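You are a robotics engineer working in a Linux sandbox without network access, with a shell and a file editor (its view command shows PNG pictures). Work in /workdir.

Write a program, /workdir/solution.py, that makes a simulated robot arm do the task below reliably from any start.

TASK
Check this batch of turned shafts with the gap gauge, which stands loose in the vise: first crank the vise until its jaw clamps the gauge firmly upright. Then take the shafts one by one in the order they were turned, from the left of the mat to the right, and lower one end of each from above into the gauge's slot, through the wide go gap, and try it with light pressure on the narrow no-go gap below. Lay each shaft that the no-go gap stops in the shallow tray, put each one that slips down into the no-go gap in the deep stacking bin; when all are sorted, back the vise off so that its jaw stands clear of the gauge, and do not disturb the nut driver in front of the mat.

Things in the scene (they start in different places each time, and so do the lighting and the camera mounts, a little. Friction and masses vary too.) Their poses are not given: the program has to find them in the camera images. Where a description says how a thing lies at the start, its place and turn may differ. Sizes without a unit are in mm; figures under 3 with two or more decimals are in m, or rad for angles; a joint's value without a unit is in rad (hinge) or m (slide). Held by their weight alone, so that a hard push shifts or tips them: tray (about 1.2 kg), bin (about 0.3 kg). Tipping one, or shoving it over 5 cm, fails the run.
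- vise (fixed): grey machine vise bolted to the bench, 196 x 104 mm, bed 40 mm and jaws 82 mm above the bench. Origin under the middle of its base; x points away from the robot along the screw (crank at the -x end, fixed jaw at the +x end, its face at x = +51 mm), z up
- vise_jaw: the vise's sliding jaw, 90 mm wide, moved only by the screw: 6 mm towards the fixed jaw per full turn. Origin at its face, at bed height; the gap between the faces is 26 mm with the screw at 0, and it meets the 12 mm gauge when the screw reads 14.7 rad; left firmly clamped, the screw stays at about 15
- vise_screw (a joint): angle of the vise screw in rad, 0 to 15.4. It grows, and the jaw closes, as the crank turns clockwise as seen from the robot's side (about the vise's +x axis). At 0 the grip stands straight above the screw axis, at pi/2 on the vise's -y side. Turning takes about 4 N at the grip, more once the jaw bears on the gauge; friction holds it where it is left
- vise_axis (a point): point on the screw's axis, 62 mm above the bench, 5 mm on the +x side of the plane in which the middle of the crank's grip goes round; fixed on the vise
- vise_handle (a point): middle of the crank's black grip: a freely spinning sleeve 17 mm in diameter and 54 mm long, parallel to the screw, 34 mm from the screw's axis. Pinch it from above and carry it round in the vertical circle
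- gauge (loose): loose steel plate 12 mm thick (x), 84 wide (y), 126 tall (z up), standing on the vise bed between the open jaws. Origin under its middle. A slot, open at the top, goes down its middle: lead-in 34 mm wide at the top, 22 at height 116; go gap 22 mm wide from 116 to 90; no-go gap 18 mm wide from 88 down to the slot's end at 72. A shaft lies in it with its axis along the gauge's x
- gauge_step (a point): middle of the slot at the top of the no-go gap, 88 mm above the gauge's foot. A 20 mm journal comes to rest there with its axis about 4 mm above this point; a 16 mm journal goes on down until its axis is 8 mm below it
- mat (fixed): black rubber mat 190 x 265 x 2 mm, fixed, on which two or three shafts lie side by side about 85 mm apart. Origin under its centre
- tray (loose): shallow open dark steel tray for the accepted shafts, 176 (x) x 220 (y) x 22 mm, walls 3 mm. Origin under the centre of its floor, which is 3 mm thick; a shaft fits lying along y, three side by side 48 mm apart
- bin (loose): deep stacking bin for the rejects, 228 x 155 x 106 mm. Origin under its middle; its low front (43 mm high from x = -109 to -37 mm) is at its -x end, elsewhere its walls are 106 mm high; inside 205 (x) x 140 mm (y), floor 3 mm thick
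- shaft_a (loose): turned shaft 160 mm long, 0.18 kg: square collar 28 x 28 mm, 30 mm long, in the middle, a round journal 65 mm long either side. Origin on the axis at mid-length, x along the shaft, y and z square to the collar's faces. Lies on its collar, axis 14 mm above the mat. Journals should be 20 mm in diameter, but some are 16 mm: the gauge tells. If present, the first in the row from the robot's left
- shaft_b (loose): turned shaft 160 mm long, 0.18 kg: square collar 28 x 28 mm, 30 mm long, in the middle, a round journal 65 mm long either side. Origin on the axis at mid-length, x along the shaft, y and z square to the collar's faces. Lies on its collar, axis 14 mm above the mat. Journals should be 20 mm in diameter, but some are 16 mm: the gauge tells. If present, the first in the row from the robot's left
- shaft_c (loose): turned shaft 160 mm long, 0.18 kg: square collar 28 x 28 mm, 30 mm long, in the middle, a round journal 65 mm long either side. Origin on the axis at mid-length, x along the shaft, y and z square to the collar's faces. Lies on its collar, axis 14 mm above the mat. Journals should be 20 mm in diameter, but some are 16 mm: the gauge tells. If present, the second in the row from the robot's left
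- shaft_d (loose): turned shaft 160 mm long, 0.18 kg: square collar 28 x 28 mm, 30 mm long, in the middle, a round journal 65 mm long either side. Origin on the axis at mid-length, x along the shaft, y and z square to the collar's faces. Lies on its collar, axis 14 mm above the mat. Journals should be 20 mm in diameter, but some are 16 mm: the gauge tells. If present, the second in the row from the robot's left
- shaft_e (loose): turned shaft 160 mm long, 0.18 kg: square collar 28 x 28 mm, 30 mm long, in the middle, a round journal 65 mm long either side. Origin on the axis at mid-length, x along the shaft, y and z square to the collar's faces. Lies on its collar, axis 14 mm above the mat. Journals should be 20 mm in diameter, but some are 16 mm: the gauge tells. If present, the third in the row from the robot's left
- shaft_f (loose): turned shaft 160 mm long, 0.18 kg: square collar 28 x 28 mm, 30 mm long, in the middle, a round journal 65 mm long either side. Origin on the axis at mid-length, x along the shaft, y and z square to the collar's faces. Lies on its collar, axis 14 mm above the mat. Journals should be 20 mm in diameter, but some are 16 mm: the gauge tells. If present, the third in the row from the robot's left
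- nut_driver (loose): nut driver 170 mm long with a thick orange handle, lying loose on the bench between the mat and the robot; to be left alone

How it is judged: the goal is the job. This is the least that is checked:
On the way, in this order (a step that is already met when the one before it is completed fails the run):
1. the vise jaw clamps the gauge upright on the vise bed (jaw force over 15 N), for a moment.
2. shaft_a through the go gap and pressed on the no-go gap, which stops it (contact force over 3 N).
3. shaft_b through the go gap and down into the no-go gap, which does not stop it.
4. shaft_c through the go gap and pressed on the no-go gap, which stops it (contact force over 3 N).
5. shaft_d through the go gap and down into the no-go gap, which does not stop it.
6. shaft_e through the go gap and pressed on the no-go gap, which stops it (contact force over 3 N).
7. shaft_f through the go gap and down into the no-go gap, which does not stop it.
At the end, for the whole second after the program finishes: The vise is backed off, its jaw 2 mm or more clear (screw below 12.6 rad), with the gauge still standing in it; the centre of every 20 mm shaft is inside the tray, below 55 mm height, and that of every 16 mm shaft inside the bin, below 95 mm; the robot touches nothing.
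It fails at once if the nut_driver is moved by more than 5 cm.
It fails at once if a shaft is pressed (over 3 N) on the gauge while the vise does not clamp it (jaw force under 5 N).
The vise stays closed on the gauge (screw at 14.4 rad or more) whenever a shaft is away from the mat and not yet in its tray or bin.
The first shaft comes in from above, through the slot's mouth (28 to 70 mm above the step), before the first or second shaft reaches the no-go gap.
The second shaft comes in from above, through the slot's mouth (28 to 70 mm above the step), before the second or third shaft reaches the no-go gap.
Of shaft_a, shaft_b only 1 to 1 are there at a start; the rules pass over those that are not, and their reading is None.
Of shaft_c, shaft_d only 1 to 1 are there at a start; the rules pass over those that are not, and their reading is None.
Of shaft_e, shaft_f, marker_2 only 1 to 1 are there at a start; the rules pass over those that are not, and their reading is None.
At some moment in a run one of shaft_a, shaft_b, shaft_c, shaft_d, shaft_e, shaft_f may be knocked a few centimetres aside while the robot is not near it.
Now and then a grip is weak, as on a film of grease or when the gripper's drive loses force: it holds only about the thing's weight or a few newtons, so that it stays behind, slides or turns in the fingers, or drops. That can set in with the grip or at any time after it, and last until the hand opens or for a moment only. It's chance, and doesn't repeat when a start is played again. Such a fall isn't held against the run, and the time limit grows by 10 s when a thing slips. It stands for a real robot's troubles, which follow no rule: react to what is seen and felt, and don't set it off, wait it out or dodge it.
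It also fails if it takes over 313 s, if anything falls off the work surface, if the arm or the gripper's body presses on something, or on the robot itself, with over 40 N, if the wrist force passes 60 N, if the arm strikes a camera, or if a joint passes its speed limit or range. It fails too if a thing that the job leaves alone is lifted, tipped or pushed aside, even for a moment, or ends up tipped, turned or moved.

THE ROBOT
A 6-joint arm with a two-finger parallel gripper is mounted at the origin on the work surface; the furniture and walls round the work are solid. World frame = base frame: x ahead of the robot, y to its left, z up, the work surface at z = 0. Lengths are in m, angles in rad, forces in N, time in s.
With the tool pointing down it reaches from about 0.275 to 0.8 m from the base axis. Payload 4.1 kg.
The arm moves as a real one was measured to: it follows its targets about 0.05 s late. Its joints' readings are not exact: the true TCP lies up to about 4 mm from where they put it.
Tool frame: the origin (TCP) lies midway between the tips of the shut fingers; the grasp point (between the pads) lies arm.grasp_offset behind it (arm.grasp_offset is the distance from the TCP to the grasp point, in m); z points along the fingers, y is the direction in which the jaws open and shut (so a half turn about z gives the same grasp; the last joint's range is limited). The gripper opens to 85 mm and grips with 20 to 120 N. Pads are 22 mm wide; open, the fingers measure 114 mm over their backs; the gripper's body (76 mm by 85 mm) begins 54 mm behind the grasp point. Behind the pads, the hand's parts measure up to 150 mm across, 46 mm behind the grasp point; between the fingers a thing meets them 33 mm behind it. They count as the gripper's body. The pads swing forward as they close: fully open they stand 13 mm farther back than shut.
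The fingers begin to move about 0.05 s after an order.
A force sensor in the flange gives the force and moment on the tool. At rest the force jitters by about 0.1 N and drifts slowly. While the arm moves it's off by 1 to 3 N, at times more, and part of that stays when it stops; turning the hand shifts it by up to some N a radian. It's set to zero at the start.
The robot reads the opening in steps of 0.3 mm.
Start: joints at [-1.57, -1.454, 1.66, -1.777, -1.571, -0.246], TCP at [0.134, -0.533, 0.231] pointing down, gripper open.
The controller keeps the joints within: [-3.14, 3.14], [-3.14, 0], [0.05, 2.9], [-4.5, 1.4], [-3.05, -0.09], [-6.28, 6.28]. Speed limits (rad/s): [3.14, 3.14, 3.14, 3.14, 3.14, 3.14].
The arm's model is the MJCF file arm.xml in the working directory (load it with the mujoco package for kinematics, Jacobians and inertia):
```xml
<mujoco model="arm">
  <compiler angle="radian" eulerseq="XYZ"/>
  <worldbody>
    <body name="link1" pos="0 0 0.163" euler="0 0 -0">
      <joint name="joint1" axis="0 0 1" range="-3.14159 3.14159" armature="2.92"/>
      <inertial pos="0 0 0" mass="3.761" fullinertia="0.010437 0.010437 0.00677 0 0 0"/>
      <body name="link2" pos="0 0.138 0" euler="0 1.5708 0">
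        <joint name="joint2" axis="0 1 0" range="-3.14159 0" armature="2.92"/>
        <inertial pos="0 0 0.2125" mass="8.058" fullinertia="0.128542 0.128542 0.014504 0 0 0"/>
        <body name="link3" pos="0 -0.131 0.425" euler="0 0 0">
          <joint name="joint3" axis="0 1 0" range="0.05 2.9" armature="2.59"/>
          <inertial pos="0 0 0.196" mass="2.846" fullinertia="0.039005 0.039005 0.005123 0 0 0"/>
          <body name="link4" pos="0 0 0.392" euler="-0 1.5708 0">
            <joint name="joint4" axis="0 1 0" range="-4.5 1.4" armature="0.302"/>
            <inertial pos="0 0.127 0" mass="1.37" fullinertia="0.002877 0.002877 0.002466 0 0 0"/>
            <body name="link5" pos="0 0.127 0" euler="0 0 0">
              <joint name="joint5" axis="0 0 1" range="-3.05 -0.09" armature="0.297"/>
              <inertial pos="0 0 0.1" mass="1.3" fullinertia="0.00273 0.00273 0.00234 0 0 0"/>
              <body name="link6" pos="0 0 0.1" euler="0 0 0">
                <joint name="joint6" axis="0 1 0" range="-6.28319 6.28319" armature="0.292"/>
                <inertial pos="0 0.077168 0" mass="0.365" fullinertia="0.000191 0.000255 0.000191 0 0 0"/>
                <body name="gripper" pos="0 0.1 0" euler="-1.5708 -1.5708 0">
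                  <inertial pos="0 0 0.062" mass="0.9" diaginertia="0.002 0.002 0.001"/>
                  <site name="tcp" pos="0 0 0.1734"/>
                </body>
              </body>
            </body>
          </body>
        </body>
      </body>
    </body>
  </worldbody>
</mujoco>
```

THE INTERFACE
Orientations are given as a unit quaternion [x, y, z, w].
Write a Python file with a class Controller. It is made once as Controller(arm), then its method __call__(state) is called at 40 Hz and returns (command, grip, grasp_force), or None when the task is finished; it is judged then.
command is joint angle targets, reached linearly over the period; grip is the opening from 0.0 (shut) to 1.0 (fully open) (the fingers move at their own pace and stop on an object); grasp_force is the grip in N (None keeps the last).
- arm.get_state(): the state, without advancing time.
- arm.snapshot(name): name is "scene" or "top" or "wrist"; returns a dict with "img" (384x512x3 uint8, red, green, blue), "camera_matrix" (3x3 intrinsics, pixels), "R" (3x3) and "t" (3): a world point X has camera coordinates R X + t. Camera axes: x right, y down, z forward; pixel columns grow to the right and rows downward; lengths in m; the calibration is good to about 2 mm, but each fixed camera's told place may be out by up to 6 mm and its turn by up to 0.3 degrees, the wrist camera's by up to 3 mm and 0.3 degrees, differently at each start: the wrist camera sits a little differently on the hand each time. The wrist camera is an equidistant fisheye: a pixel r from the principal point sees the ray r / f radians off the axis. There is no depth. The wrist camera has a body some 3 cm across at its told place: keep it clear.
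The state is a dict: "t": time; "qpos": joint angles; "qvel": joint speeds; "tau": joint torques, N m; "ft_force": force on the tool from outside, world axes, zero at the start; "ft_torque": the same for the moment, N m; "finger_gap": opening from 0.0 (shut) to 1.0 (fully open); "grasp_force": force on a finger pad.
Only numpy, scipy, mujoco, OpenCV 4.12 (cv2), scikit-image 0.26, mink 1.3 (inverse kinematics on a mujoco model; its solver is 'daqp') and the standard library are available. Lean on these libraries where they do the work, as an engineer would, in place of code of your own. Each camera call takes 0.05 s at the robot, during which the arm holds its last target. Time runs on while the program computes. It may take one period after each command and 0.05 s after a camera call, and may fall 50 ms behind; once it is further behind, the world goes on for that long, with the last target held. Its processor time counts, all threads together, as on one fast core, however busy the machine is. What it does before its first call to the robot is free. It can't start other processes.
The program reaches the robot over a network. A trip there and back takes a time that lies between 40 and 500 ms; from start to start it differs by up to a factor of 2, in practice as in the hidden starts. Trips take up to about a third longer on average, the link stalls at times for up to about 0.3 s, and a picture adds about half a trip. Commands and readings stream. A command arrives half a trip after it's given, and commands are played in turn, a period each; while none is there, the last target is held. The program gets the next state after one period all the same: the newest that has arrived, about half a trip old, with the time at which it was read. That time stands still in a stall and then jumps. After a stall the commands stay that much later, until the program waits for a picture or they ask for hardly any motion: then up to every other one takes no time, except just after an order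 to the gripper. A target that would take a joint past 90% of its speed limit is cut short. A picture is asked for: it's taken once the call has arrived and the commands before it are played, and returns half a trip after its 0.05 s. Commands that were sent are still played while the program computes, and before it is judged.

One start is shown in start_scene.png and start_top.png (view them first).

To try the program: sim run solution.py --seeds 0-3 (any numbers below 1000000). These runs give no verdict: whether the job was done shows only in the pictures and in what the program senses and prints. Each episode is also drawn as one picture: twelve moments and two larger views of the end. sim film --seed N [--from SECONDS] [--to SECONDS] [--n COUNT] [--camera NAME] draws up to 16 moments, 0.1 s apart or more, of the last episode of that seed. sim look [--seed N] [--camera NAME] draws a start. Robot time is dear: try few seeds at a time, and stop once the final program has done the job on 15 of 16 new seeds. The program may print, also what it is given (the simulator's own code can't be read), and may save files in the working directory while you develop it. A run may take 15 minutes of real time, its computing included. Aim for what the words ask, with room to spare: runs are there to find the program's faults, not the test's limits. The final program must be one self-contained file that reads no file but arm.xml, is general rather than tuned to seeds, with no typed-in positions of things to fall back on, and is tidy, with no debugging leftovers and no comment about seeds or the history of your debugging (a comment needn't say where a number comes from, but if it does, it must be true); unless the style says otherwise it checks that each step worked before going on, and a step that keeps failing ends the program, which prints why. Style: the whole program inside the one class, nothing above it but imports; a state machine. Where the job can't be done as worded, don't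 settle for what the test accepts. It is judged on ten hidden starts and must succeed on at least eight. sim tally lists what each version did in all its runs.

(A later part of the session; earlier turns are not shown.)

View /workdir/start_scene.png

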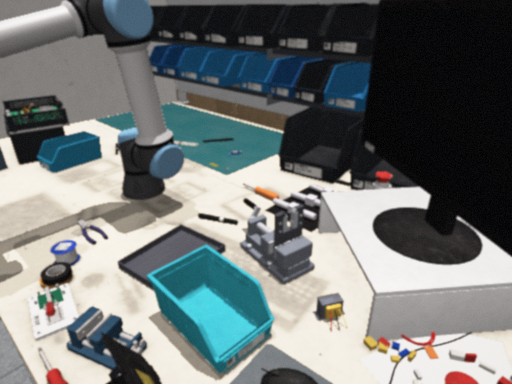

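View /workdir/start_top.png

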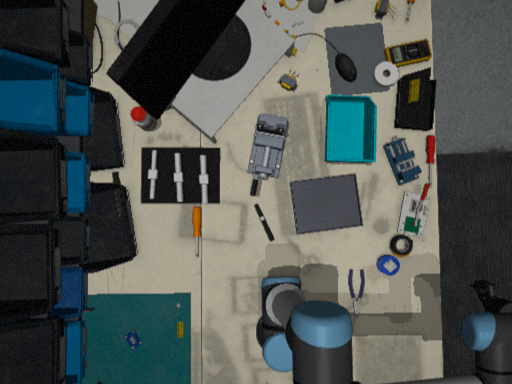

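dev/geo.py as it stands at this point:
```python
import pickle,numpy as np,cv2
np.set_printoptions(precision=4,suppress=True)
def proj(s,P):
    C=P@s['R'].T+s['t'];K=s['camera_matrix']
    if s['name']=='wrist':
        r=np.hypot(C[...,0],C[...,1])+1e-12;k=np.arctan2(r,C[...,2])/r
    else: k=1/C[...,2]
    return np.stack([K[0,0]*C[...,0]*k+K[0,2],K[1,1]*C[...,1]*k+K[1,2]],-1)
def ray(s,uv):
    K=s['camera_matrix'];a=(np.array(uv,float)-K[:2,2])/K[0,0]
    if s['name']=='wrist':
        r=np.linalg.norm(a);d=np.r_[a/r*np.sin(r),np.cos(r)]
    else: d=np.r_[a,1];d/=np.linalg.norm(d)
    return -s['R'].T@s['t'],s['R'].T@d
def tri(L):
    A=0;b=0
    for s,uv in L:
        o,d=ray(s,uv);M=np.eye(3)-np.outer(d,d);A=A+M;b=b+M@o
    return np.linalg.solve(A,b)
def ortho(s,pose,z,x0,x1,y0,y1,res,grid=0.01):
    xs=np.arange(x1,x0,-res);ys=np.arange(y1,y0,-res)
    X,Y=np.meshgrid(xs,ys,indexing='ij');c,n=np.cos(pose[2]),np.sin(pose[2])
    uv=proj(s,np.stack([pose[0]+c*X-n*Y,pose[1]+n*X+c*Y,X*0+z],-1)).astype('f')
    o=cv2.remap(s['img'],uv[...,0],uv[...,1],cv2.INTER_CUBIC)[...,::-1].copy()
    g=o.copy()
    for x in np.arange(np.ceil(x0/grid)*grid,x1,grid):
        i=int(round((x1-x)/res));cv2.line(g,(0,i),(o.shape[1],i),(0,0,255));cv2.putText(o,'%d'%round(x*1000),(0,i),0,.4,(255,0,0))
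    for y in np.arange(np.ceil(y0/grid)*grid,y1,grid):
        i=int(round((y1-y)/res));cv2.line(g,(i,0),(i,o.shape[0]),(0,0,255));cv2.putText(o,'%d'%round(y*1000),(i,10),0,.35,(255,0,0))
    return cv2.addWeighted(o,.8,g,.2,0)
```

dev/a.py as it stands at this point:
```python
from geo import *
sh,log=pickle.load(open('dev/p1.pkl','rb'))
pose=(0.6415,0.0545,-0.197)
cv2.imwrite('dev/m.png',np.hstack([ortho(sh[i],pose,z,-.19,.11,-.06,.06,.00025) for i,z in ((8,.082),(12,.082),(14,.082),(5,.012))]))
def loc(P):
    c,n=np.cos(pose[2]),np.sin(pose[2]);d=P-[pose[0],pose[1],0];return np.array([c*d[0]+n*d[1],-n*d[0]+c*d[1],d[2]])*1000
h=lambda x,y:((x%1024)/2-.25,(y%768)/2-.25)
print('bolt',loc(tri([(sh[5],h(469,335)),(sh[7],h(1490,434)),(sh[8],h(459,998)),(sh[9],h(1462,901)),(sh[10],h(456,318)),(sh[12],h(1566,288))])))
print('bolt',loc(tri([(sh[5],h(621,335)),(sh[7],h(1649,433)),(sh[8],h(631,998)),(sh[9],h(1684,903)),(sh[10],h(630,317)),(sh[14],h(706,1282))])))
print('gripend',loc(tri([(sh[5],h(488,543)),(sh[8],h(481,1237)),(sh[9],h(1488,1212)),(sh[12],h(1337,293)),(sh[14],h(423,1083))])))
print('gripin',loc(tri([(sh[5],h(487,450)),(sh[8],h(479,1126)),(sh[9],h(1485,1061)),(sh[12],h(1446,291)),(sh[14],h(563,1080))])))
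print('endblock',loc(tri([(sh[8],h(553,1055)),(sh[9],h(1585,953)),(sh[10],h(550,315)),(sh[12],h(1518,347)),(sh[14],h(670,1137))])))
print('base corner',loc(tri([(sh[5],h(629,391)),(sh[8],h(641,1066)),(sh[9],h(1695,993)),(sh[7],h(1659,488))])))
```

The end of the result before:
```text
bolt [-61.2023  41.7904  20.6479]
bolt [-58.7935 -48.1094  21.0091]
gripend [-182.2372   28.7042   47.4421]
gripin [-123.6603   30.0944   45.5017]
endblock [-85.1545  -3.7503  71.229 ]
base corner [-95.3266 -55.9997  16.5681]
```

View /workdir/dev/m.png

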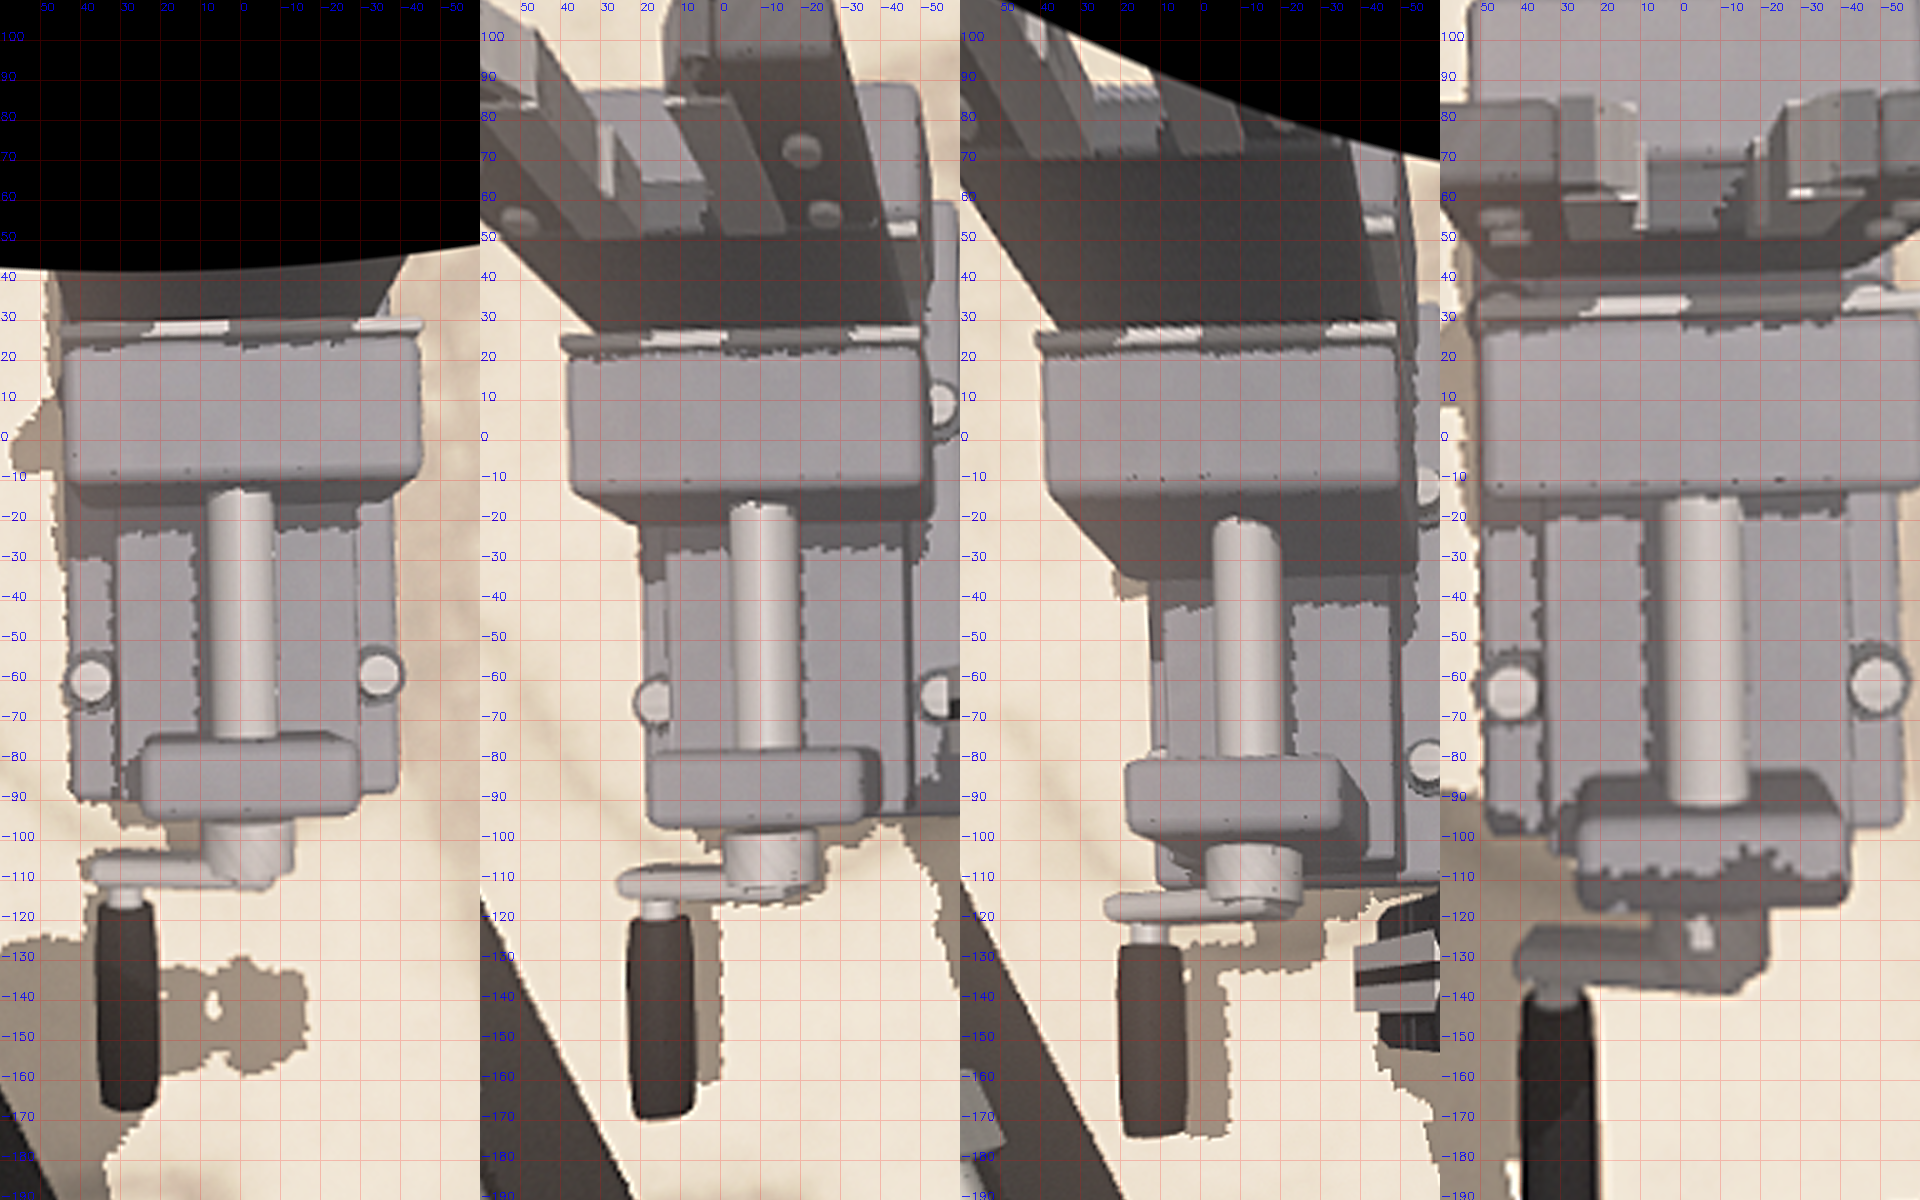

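```bash
cd /workdir; cat >> dev/geo.py <<'E'
from scipy.optimize import least_squares
from scipy.ndimage import map_coordinates
def seg(a,b,step=.003):
    a=np.array(a,float);b=np.array(b,float);n=max(int(np.linalg.norm(b-a)/step),2)
    return np.linspace(a,b,n),np.tile((b-a)/np.linalg.norm(b-a),(n,1))
def fit(views,model,x0,sig,reach=(8,5,3,2,2)):
    x=np.array(x0,float);x0=x.copy();sig=np.array(sig)
    for r in reach:
        obs=[]
        for v in views:
            if 'L' not in v: v['L']=np.log(cv2.GaussianBlur(v['img'].astype('f').mean(2),(0,0),.7)+25)
            P,T=model(x,v);uv=proj(v,P);t=proj(v,P+1e-4*T)-uv;n=t[:,::-1]*[1,-1];n/=np.linalg.norm(n,axis=1)[:,None]
            s=np.arange(-r-.5,r+.51,.25);q=uv[:,None]+s[None,:,None]*n[:,None]
            I=map_coordinates(np.exp(v['L']),[q[...,1],q[...,0]],order=1,mode='nearest')
            g=np.abs(I[:,4:]-I[:,:-4])/I.mean(1)[:,None];s=s[2:-2];k=(g*np.exp(-.5*(s/r)**2)).argmax(1)
            ok=(g[np.arange(len(k)),k]>.03)&(k>0)&(k<len(s)-1)&(uv>4).all(1)&(uv<[508,380]).all(1)
            obs.append((v,ok,n[ok],(uv+s[k,None]*n)[ok]))
        f=lambda u:np.concatenate([((proj(v,model(x0+u*sig,v)[0][ok])-q)*n).sum(1) for v,ok,n,q in obs]+[u*.5])
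        o=least_squares(f,(x-x0)/sig,loss='cauchy',f_scale=r/4,max_nfev=8);x=x0+o.x*sig
    return x,np.median(np.abs(o.fun)),obs
def draw(v,P,sc=2):
    im=cv2.resize(v['img'][...,::-1],None,fx=sc,fy=sc,interpolation=cv2.INTER_CUBIC)
    for u in proj(v,P): cv2.circle(im,tuple(int(round(a)) for a in (u+.5)*sc-.5),1,(0,0,255),-1)
    return im
E
cat > dev/a.py <<'E'
from geo import *
sh,log=pickle.load(open('dev/p1.pkl','rb'))
names='x y z yaw dx dy jb far hw e0 e1 ehw ez rr bz bx gx0 gx1 th'.split()
x0=[.6405,.053,0,-.172,0,0,-.0095,.091,.045,-.075,-.095,.027,.075,.008,.014,-.098,-.125,-.179,4.2]
def model(x,v):
    X,Y,Z,yaw,dx,dy,jb,far,hw,e0,e1,ehw,ez,rr,bz,bx,g0,g1,th=x
    c,n=np.cos(yaw),np.sin(yaw);R=np.array([[c,-n,0],[n,c,0],[0,0,1]]);o=np.array([X,Y,Z])-v['tcp'][1]@[dx,dy,0]
    eye=R.T@(-v['R'].T@v['t']-o);S=[];zj=.081
    def sg(a,b,n): S.append((np.linspace(a,b,n),np.tile(np.subtract(b,a)/np.linalg.norm(np.subtract(b,a)),(n,1))))
    sg([far,-.04,zj],[far,.04,zj],25);sg([jb,-.04,zj],[jb,.04,zj],25)
    for s in (-1,1):
        sg([.062,s*hw,zj],[.087,s*hw,zj],10);sg([-.005,s*hw,zj],[.022,s*hw,zj],10)
        sg([-.078,s*ehw,ez],[-.092,s*ehw,ez],6);sg([-.094,s*.052,bz],[-.07,s*.052,bz],8);sg([-.05,s*.052,bz],[-.025,s*.052,bz],8)
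        sg([bx,s*.04,bz],[bx,s*.049,bz],4)
        for cy,cz,r,a,b in ((0,.062,rr,-.068,-.018),(-.034*np.sin(th),.062+.034*np.cos(th),.0085,-.165,-.135)):
            d=eye[1:]-[cy,cz];L=np.linalg.norm(d);d/=L;p=np.array([cy,cz])+r*(d*r/L+s*np.array([-d[1],d[0]])*np.sqrt(1-(r/L)**2))
            sg([a,*p],[b,*p],15)
    for gx in (g0,g1): sg([gx,cy-.004,cz+(.006 if (eye[0]>gx)==(gx==g1) else -.006)],[gx,cy+.004,cz+(.006 if (eye[0]>gx)==(gx==g1) else -.006)],4)
    sg([e0,-.022,ez],[e0,.022,ez],14);sg([e1,-.022,ez],[e1,.022,ez],14)
    return np.vstack([s[0] for s in S])@R.T+o,np.vstack([s[1] for s in S])@R.T
V=[sh[i] for i in (5,7,8,9,10,12,14)]
sig=np.array([.005,.005,.005,.05]+[.003]*14+[.2])
s1=sig.copy();s1[6:-1]=1e-5
x,e,_=fit(V,model,x0,s1,(10,8,6,4,3))
sig[7]=1e-6
x,e,_=fit(V,model,x,sig,(6,5,4,3,2,2,2))
print(dict(zip(names,np.round(x,4))),e)
ims=[draw(v,model(x,v)[0])[:620,250:900] for v in V]
cv2.imwrite('dev/m.png',np.vstack([np.hstack([ims[i] for i in (0,1,2)]),np.hstack([ims[i] for i in (3,4,5)])]))
E
python dev/a.py
```

View /workdir/dev/m.png

```text
{'x': np.float64(0.6424), 'y': np.float64(0.0496), 'z': np.float64(0.0017), 'yaw': np.float64(-0.1776), 'dx': np.float64(0.0018), 'dy': np.float64(0.0036), 'jb': np.float64(-0.0104), 'far': np.float64(0.091), 'hw': np.float64(0.0457), 'e0': np.float64(-0.0755), 'e1': np.float64(-0.0946), 'ehw': np.float64(0.0282), 'ez': np.float64(0.0773), 'rr': np.float64(0.0078), 'bz': np.float64(0.0138), 'bx': np.float64(-0.0978), 'gx0': np.float64(-0.1224), 'gx1': np.float64(-0.1751), 'th': np.float64(4.5169)} 0.3653133021359621
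```

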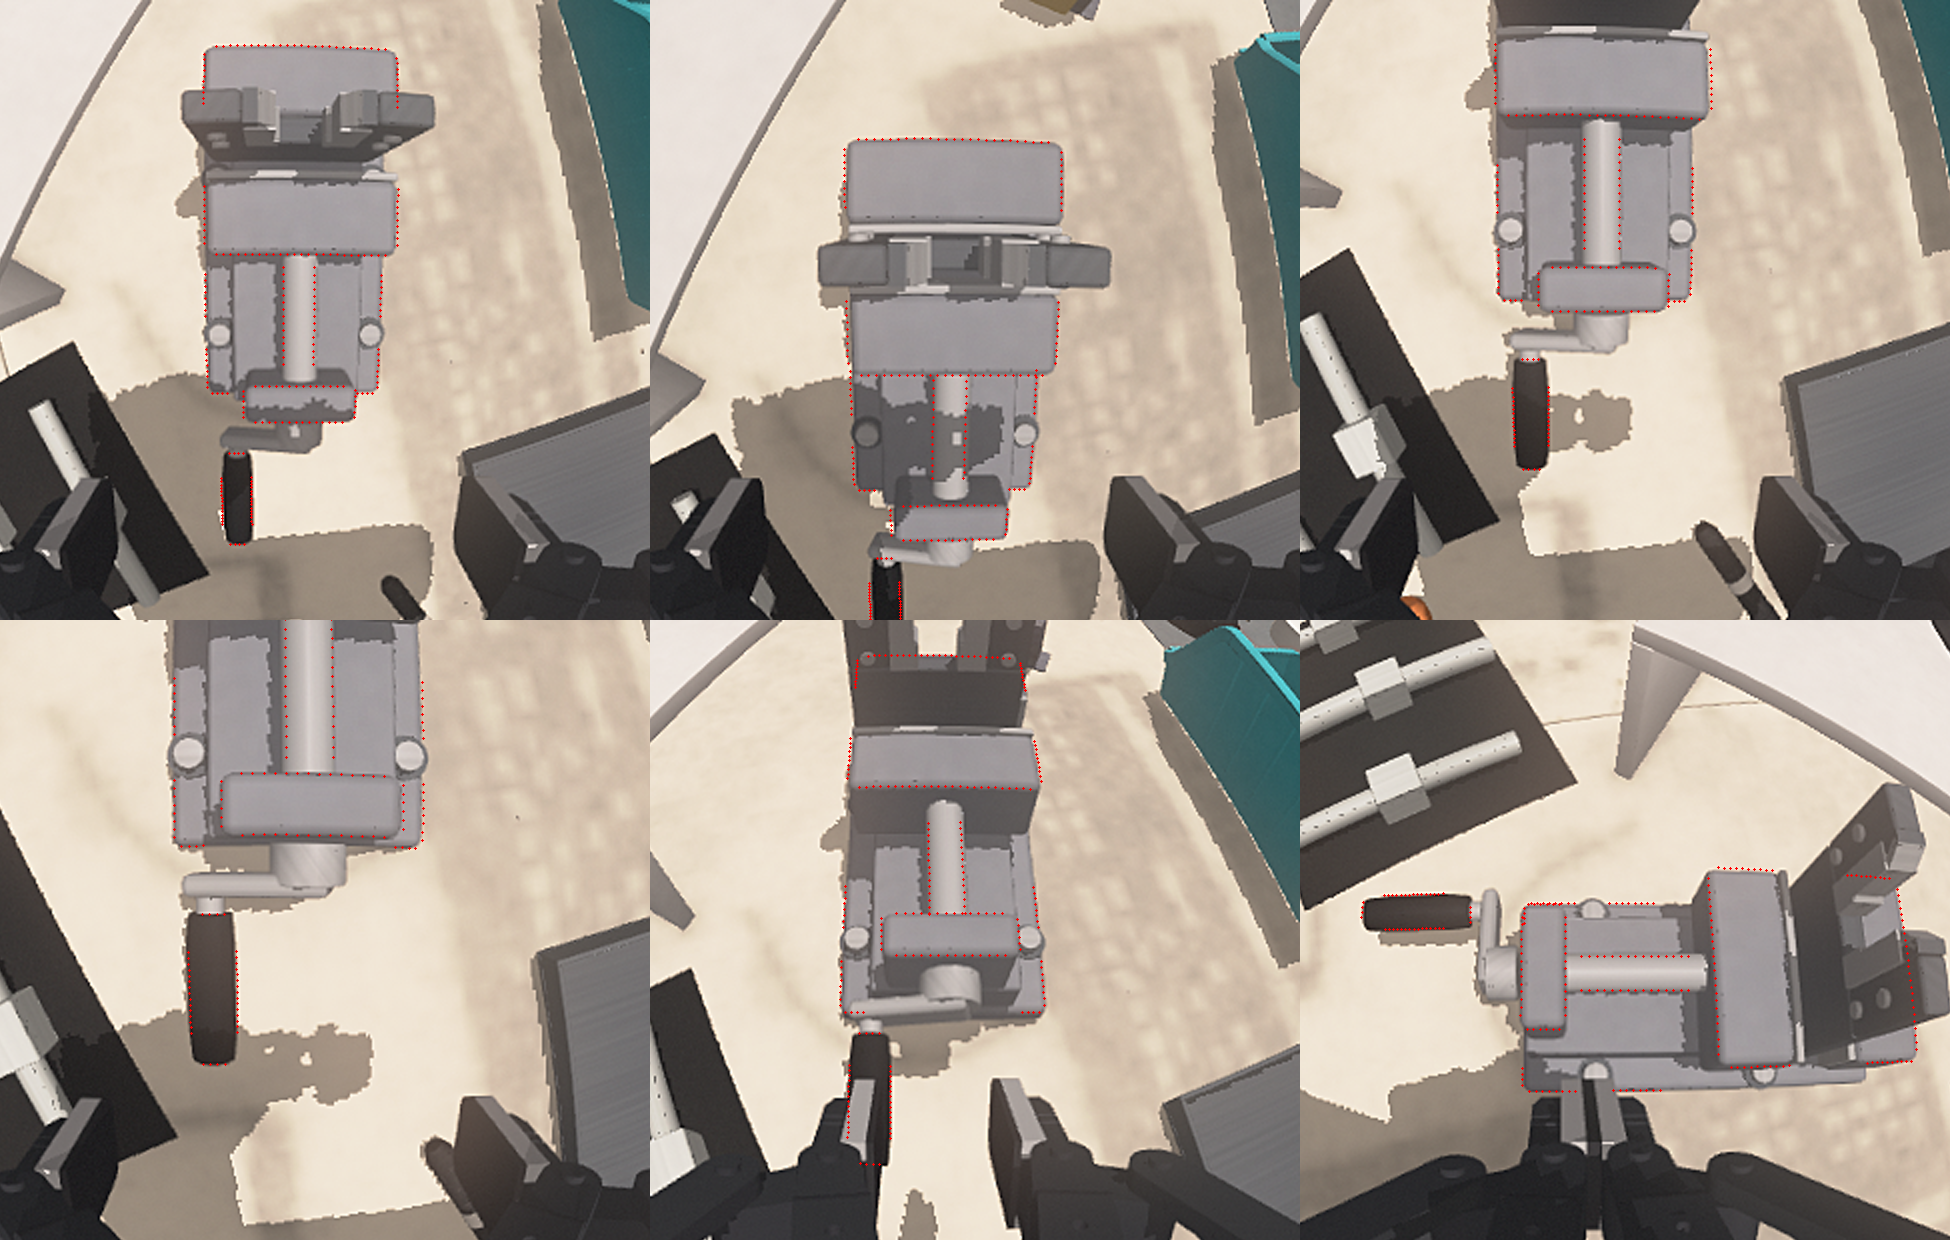

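```bash
cd /workdir; mkdir -p dev/tops; for s in $(seq 0 29); do f=$(sim look --seed $s --camera top | awk '{print $2}'); mv $f dev/tops/$s.png; done
cat > dev/b.py <<'E'
from geo import *
import time
sh,log=pickle.load(open('dev/p1.pkl','rb'))
def plan(v,z,res=.004):
    xs=np.arange(.2,.9,res);ys=np.arange(-.5,.6,res);X,Y=np.meshgrid(xs,ys,indexing='ij')
    uv=proj(v,np.stack([X,Y,X*0+z],-1)).astype('f');return cv2.remap(v['img'],uv[...,0],uv[...,1],cv2.INTER_LINEAR).astype('f'),xs,ys
def find(m,xs,ys,size,res=.004):
    g=np.arange(-48,49)*res;X,Y=np.meshgrid(g,g,indexing='ij');best=(-9,)
    for a in np.radians(np.arange(-44,45,2)):
        d=np.maximum(abs(X*np.cos(a)+Y*np.sin(a))-size[0]/2,abs(-X*np.sin(a)+Y*np.cos(a))-size[1]/2)
        i=(d<0)*(1+2.*(d>-.012));o=(d>0)&(d<.016);k=(i/i.sum()-o/o.sum()).astype('f')
        s=cv2.filter2D(m.astype('f'),-1,k,borderType=cv2.BORDER_REPLICATE);j=np.unravel_index(s.argmax(),s.shape)
        if s[j]>best[0]: best=(s[j],xs[j[0]],ys[j[1]],a)
    return best
out=[]
for sd in range(30):
    v=dict(sh[0]);v['img']=cv2.imread('dev/tops/%d.png'%sd)[...,::-1].copy();t=time.time()
    I,xs,ys=plan(v,0);L=I.mean(2);bench=np.median(I[(L>np.percentile(L,60))&(L<np.percentile(L,90))],0)
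    im=v['img'][...,::-1].copy();r=[]
    for nm,z,size in (('mat',0,(.19,.265)),('tray',.015,(.176,.22)),('vise',.05,(.196,.098)),('bin',.09,(.228,.155))):
        N=plan(v,z)[0]/bench;L=N.mean(2);teal=(N[...,0]<.5*N[...,1])&(N[...,2]<1.7*N[...,1])&(L>.12)
        blue=N[...,2]/(N[...,0]+.02)
        m={'mat':L<.22,'tray':(L>.15)&(L<.62)&~teal&(blue>1.08),'vise':(L<.95)&(blue>1.1)&~teal&(L>.15),'bin':teal}[nm]
        b=find(m,xs,ys,size);r.append(np.round(b,2))
        c,n=np.cos(b[3]),np.sin(b[3]);P=np.array([[b[1]+c*i*size[0]/2-n*j*size[1]/2,b[2]+n*i*size[0]/2+c*j*size[1]/2,z] for i,j in ((1,1),(1,-1),(-1,-1),(-1,1))])
        cv2.polylines(im,[proj(v,P).round().astype(int)],True,(0,0,255))
    print(sd,bench.round(),*r,round(time.time()-t,2));out.append(im[60:270,100:420])
cv2.imwrite('dev/m.png',np.vstack([np.hstack(out[i:i+6]) for i in range(0,30,6)]))
# pads
def model(x,v):
    p,R=v['tcp'];S=[];h=v['st']['finger_gap']*.0425;zt=-.013 if h>.04 else -.001
    for s in (-1,1): S+=[seg([.011,s*h,zt-.003],[.011,s*h,zt-.03],.002),seg([.011,s*(h+.001),zt],[.011,s*(h+.006),zt],.001),seg([.009,s*h,zt],[-.009,s*h,zt],.002)]
    return (np.vstack([s[0] for s in S])-x)@R.T+p,np.vstack([s[1] for s in S])@R.T
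o=[]
for i in (2,3,5,8,9,10,12):
    x,e,_=fit([sh[i]],model,[0,0,0],[.003]*3,(4,3,2));print(x,e);o.append(draw(sh[i],model(x,sh[i])[0],4)[850:1300,500:1700])
cv2.imwrite('dev/m2.png',np.vstack([o[i] for i in (2,5,6)]))
E
python dev/b.py
```

View /workdir/dev/m.png

View /workdir/dev/m2.png

```text
0 [176. 167. 142.] [0.65 0.49 0.3  0.14] [ 0.98  0.33 -0.24  0.  ] [ 0.86  0.57  0.01 -0.21] [ 0.81  0.61 -0.16 -0.07] 0.43
1 [176. 164. 131.] [0.66 0.47 0.31 0.24] [ 0.93  0.4  -0.14  0.1 ] [ 0.85  0.63  0.06 -0.17] [ 0.76  0.67 -0.22  0.1 ] 0.43
2 [186. 175. 148.] [ 0.62  0.48  0.3  -0.24] [ 0.91  0.39 -0.16  0.  ] [ 0.87  0.58  0.03 -0.14] [ 0.8   0.65 -0.25  0.  ] 0.44
3 [177. 168. 147.] [ 0.59  0.5   0.3  -0.07] [ 0.88  0.39 -0.19 -0.1 ] [ 0.84  0.56  0.05 -0.07] [ 0.83  0.62 -0.13 -0.07] 0.44
4 [176. 182. 162.] [0.69 0.48 0.33 0.03] [ 0.41  0.83 -0.28  0.1 ] [ 0.58  0.56 -0.01 -0.1 ] [ 0.82  0.62 -0.18 -0.03] 0.46
5 [175. 181. 155.] [0.58 0.5  0.32 0.03] [0.43 0.31 0.59 0.14] [0.48 0.33 0.55 0.1 ] [ 0.8   0.64 -0.19  0.07] 0.44
6 [150. 151. 138.] [ 0.47  0.87  0.42 -0.77] [ 0.61  0.41 -0.22  0.  ] [ 0.64  0.57  0.09 -0.03] [ 0.8   0.64 -0.12 -0.03] 0.46
7 [159. 152. 132.] [ 0.69  0.5   0.3  -0.07] [ 0.94  0.4  -0.21  0.  ] [ 0.83  0.62 -0.02  0.14] [ 0.79  0.66 -0.18  0.07] 0.45
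8 [177. 185. 150.] [0.61 0.42 0.32 0.24] [ 0.45  0.37 -0.16  0.  ] [0.49 0.62 0.57 0.  ] [ 0.8   0.62 -0.12  0.03] 0.44
9 [179. 174. 149.] [0.61 0.48 0.27 0.07] [ 0.91  0.4  -0.24 -0.1 ] [ 0.83  0.6  -0.02  0.  ] [ 0.81  0.64 -0.19  0.07] 0.44
10 [187. 174. 146.] [ 0.44  0.85  0.45 -0.77] [ 0.86  0.4  -0.18  0.07] [ 0.86  0.58  0.04 -0.07] [ 0.79  0.64 -0.21  0.07] 0.41
11 [170. 162. 140.] [0.68 0.46 0.32 0.03] [ 0.92  0.34 -0.19 -0.07] [ 0.84  0.57 -0.02 -0.21] [ 0.78  0.58 -0.24  0.  ] 0.44
12 [180. 173. 151.] [ 0.62  0.52  0.31 -0.14] [ 0.88  0.4  -0.21  0.  ] [ 0.82  0.61 -0.03 -0.21] [ 0.8   0.64 -0.2   0.03] 0.42
13 [172. 167. 144.] [ 0.46  0.87  0.43 -0.7 ] [ 0.94  0.4  -0.25  0.07] [ 0.87  0.62  0.03 -0.1 ] [ 0.77  0.64 -0.23  0.1 ] 0.43
14 [195. 182. 153.] [ 0.67  0.4   0.29 -0.14] [ 0.93  0.36 -0.19  0.03] [0.88 0.56 0.07 0.14] [ 0.83  0.6  -0.12  0.  ] 0.43
15 [177. 181. 161.] [ 0.46  0.86  0.42 -0.77] [ 0.45  0.42 -0.22  0.  ] [ 0.53  0.58 -0.01  0.03] [ 0.77  0.66 -0.25  0.1 ] 0.43
16 [180. 183. 157.] [ 0.59  0.52  0.3  -0.03] [ 0.76  0.37 -0.23  0.07] [ 0.7   0.58 -0.06 -0.1 ] [ 0.78  0.62 -0.22  0.03] 0.45
17 [159. 145. 115.] [ 0.47  0.87  0.43 -0.77] [ 0.91  0.39 -0.22  0.  ] [ 0.86  0.57  0.11 -0.14] [ 0.83  0.65 -0.12  0.  ] 0.44
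18 [175. 165. 137.] [ 0.59  0.44  0.27 -0.07] [ 0.91  0.38 -0.25  0.  ] [ 0.89  0.57 -0.05  0.  ] [ 0.82  0.64 -0.23 -0.1 ] 0.43
19 [173. 164. 139.] [ 0.45  0.85  0.43 -0.77] [ 0.86  0.35 -0.2  -0.1 ] [ 0.84  0.56 -0.03 -0.17] [ 0.79  0.6  -0.23  0.07] 0.42
20 [164. 157. 134.] [0.59 0.5  0.32 0.03] [ 0.8   0.42 -0.23  0.  ] [ 0.82  0.61 -0.    0.21] [ 0.77  0.66 -0.2   0.  ] 0.42
21 [174. 167. 148.] [0.49 0.85 0.38 0.77] [ 0.88  0.39 -0.23  0.  ] [ 0.82  0.59 -0.02 -0.21] [ 0.8   0.62 -0.2   0.  ] 0.42
22 [186. 188. 161.] [0.58 0.48 0.28 0.14] [ 0.84  0.37 -0.22  0.  ] [ 0.77  0.57 -0.02 -0.14] [ 0.81  0.61 -0.23 -0.03] 0.44
23 [154. 143. 117.] [ 0.6   0.45  0.3  -0.21] [ 0.92  0.38 -0.19  0.  ] [0.82 0.58 0.06 0.  ] [ 0.79  0.64 -0.16 -0.07] 0.43
24 [157. 159. 156.] [ 0.5   0.52  0.28 -0.21] [ 0.34  0.86 -0.31  0.  ] [ 0.26  0.86 -0.3   0.  ] [ 0.79  0.66 -0.24 -0.03] 0.44
25 [172. 165. 141.] [0.42 0.87 0.37 0.77] [ 0.79  0.38 -0.22  0.  ] [0.77 0.58 0.05 0.  ] [ 0.8   0.61 -0.2  -0.07] 0.43
26 [173. 168. 149.] [ 0.49  0.84  0.43 -0.77] [ 0.97  0.37 -0.22  0.  ] [ 0.84  0.55 -0.01 -0.14] [ 0.79  0.62 -0.22  0.1 ] 0.47
27 [167. 160. 136.] [0.6  0.5  0.34 0.49] [ 0.83  0.4  -0.2   0.  ] [0.82 0.59 0.02 0.1 ] [ 0.8   0.64 -0.2  -0.03] 0.44
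28 [174. 169. 152.] [ 0.64  0.49  0.34 -0.07] [ 0.88  0.42 -0.19 -0.1 ] [0.84 0.62 0.02 0.1 ] [ 0.78  0.64 -0.2   0.07] 0.43
29 [181. 169. 140.] [0.62 0.42 0.31 0.07] [ 0.88  0.33 -0.22 -0.07] [ 0.84  0.55 -0.04 -0.21] [ 0.79  0.61 -0.23 -0.07] 0.43
[-0.0012  0.0023  0.0023] 0.11215629390609108
[0.0001 0.0013 0.    ] 0.2808537054106026
[-0.      0.0013 -0.0003] 0.25533360789012916
[-0.0001  0.0014  0.    ] 0.03795534424163525
[ 0.0005  0.0008 -0.0015] 0.22900545328337601
[ 0.0019  0.0002 -0.0118] 0.22469678145181007
[-0.0007  0.001  -0.0003] 0.2377951970086673
```

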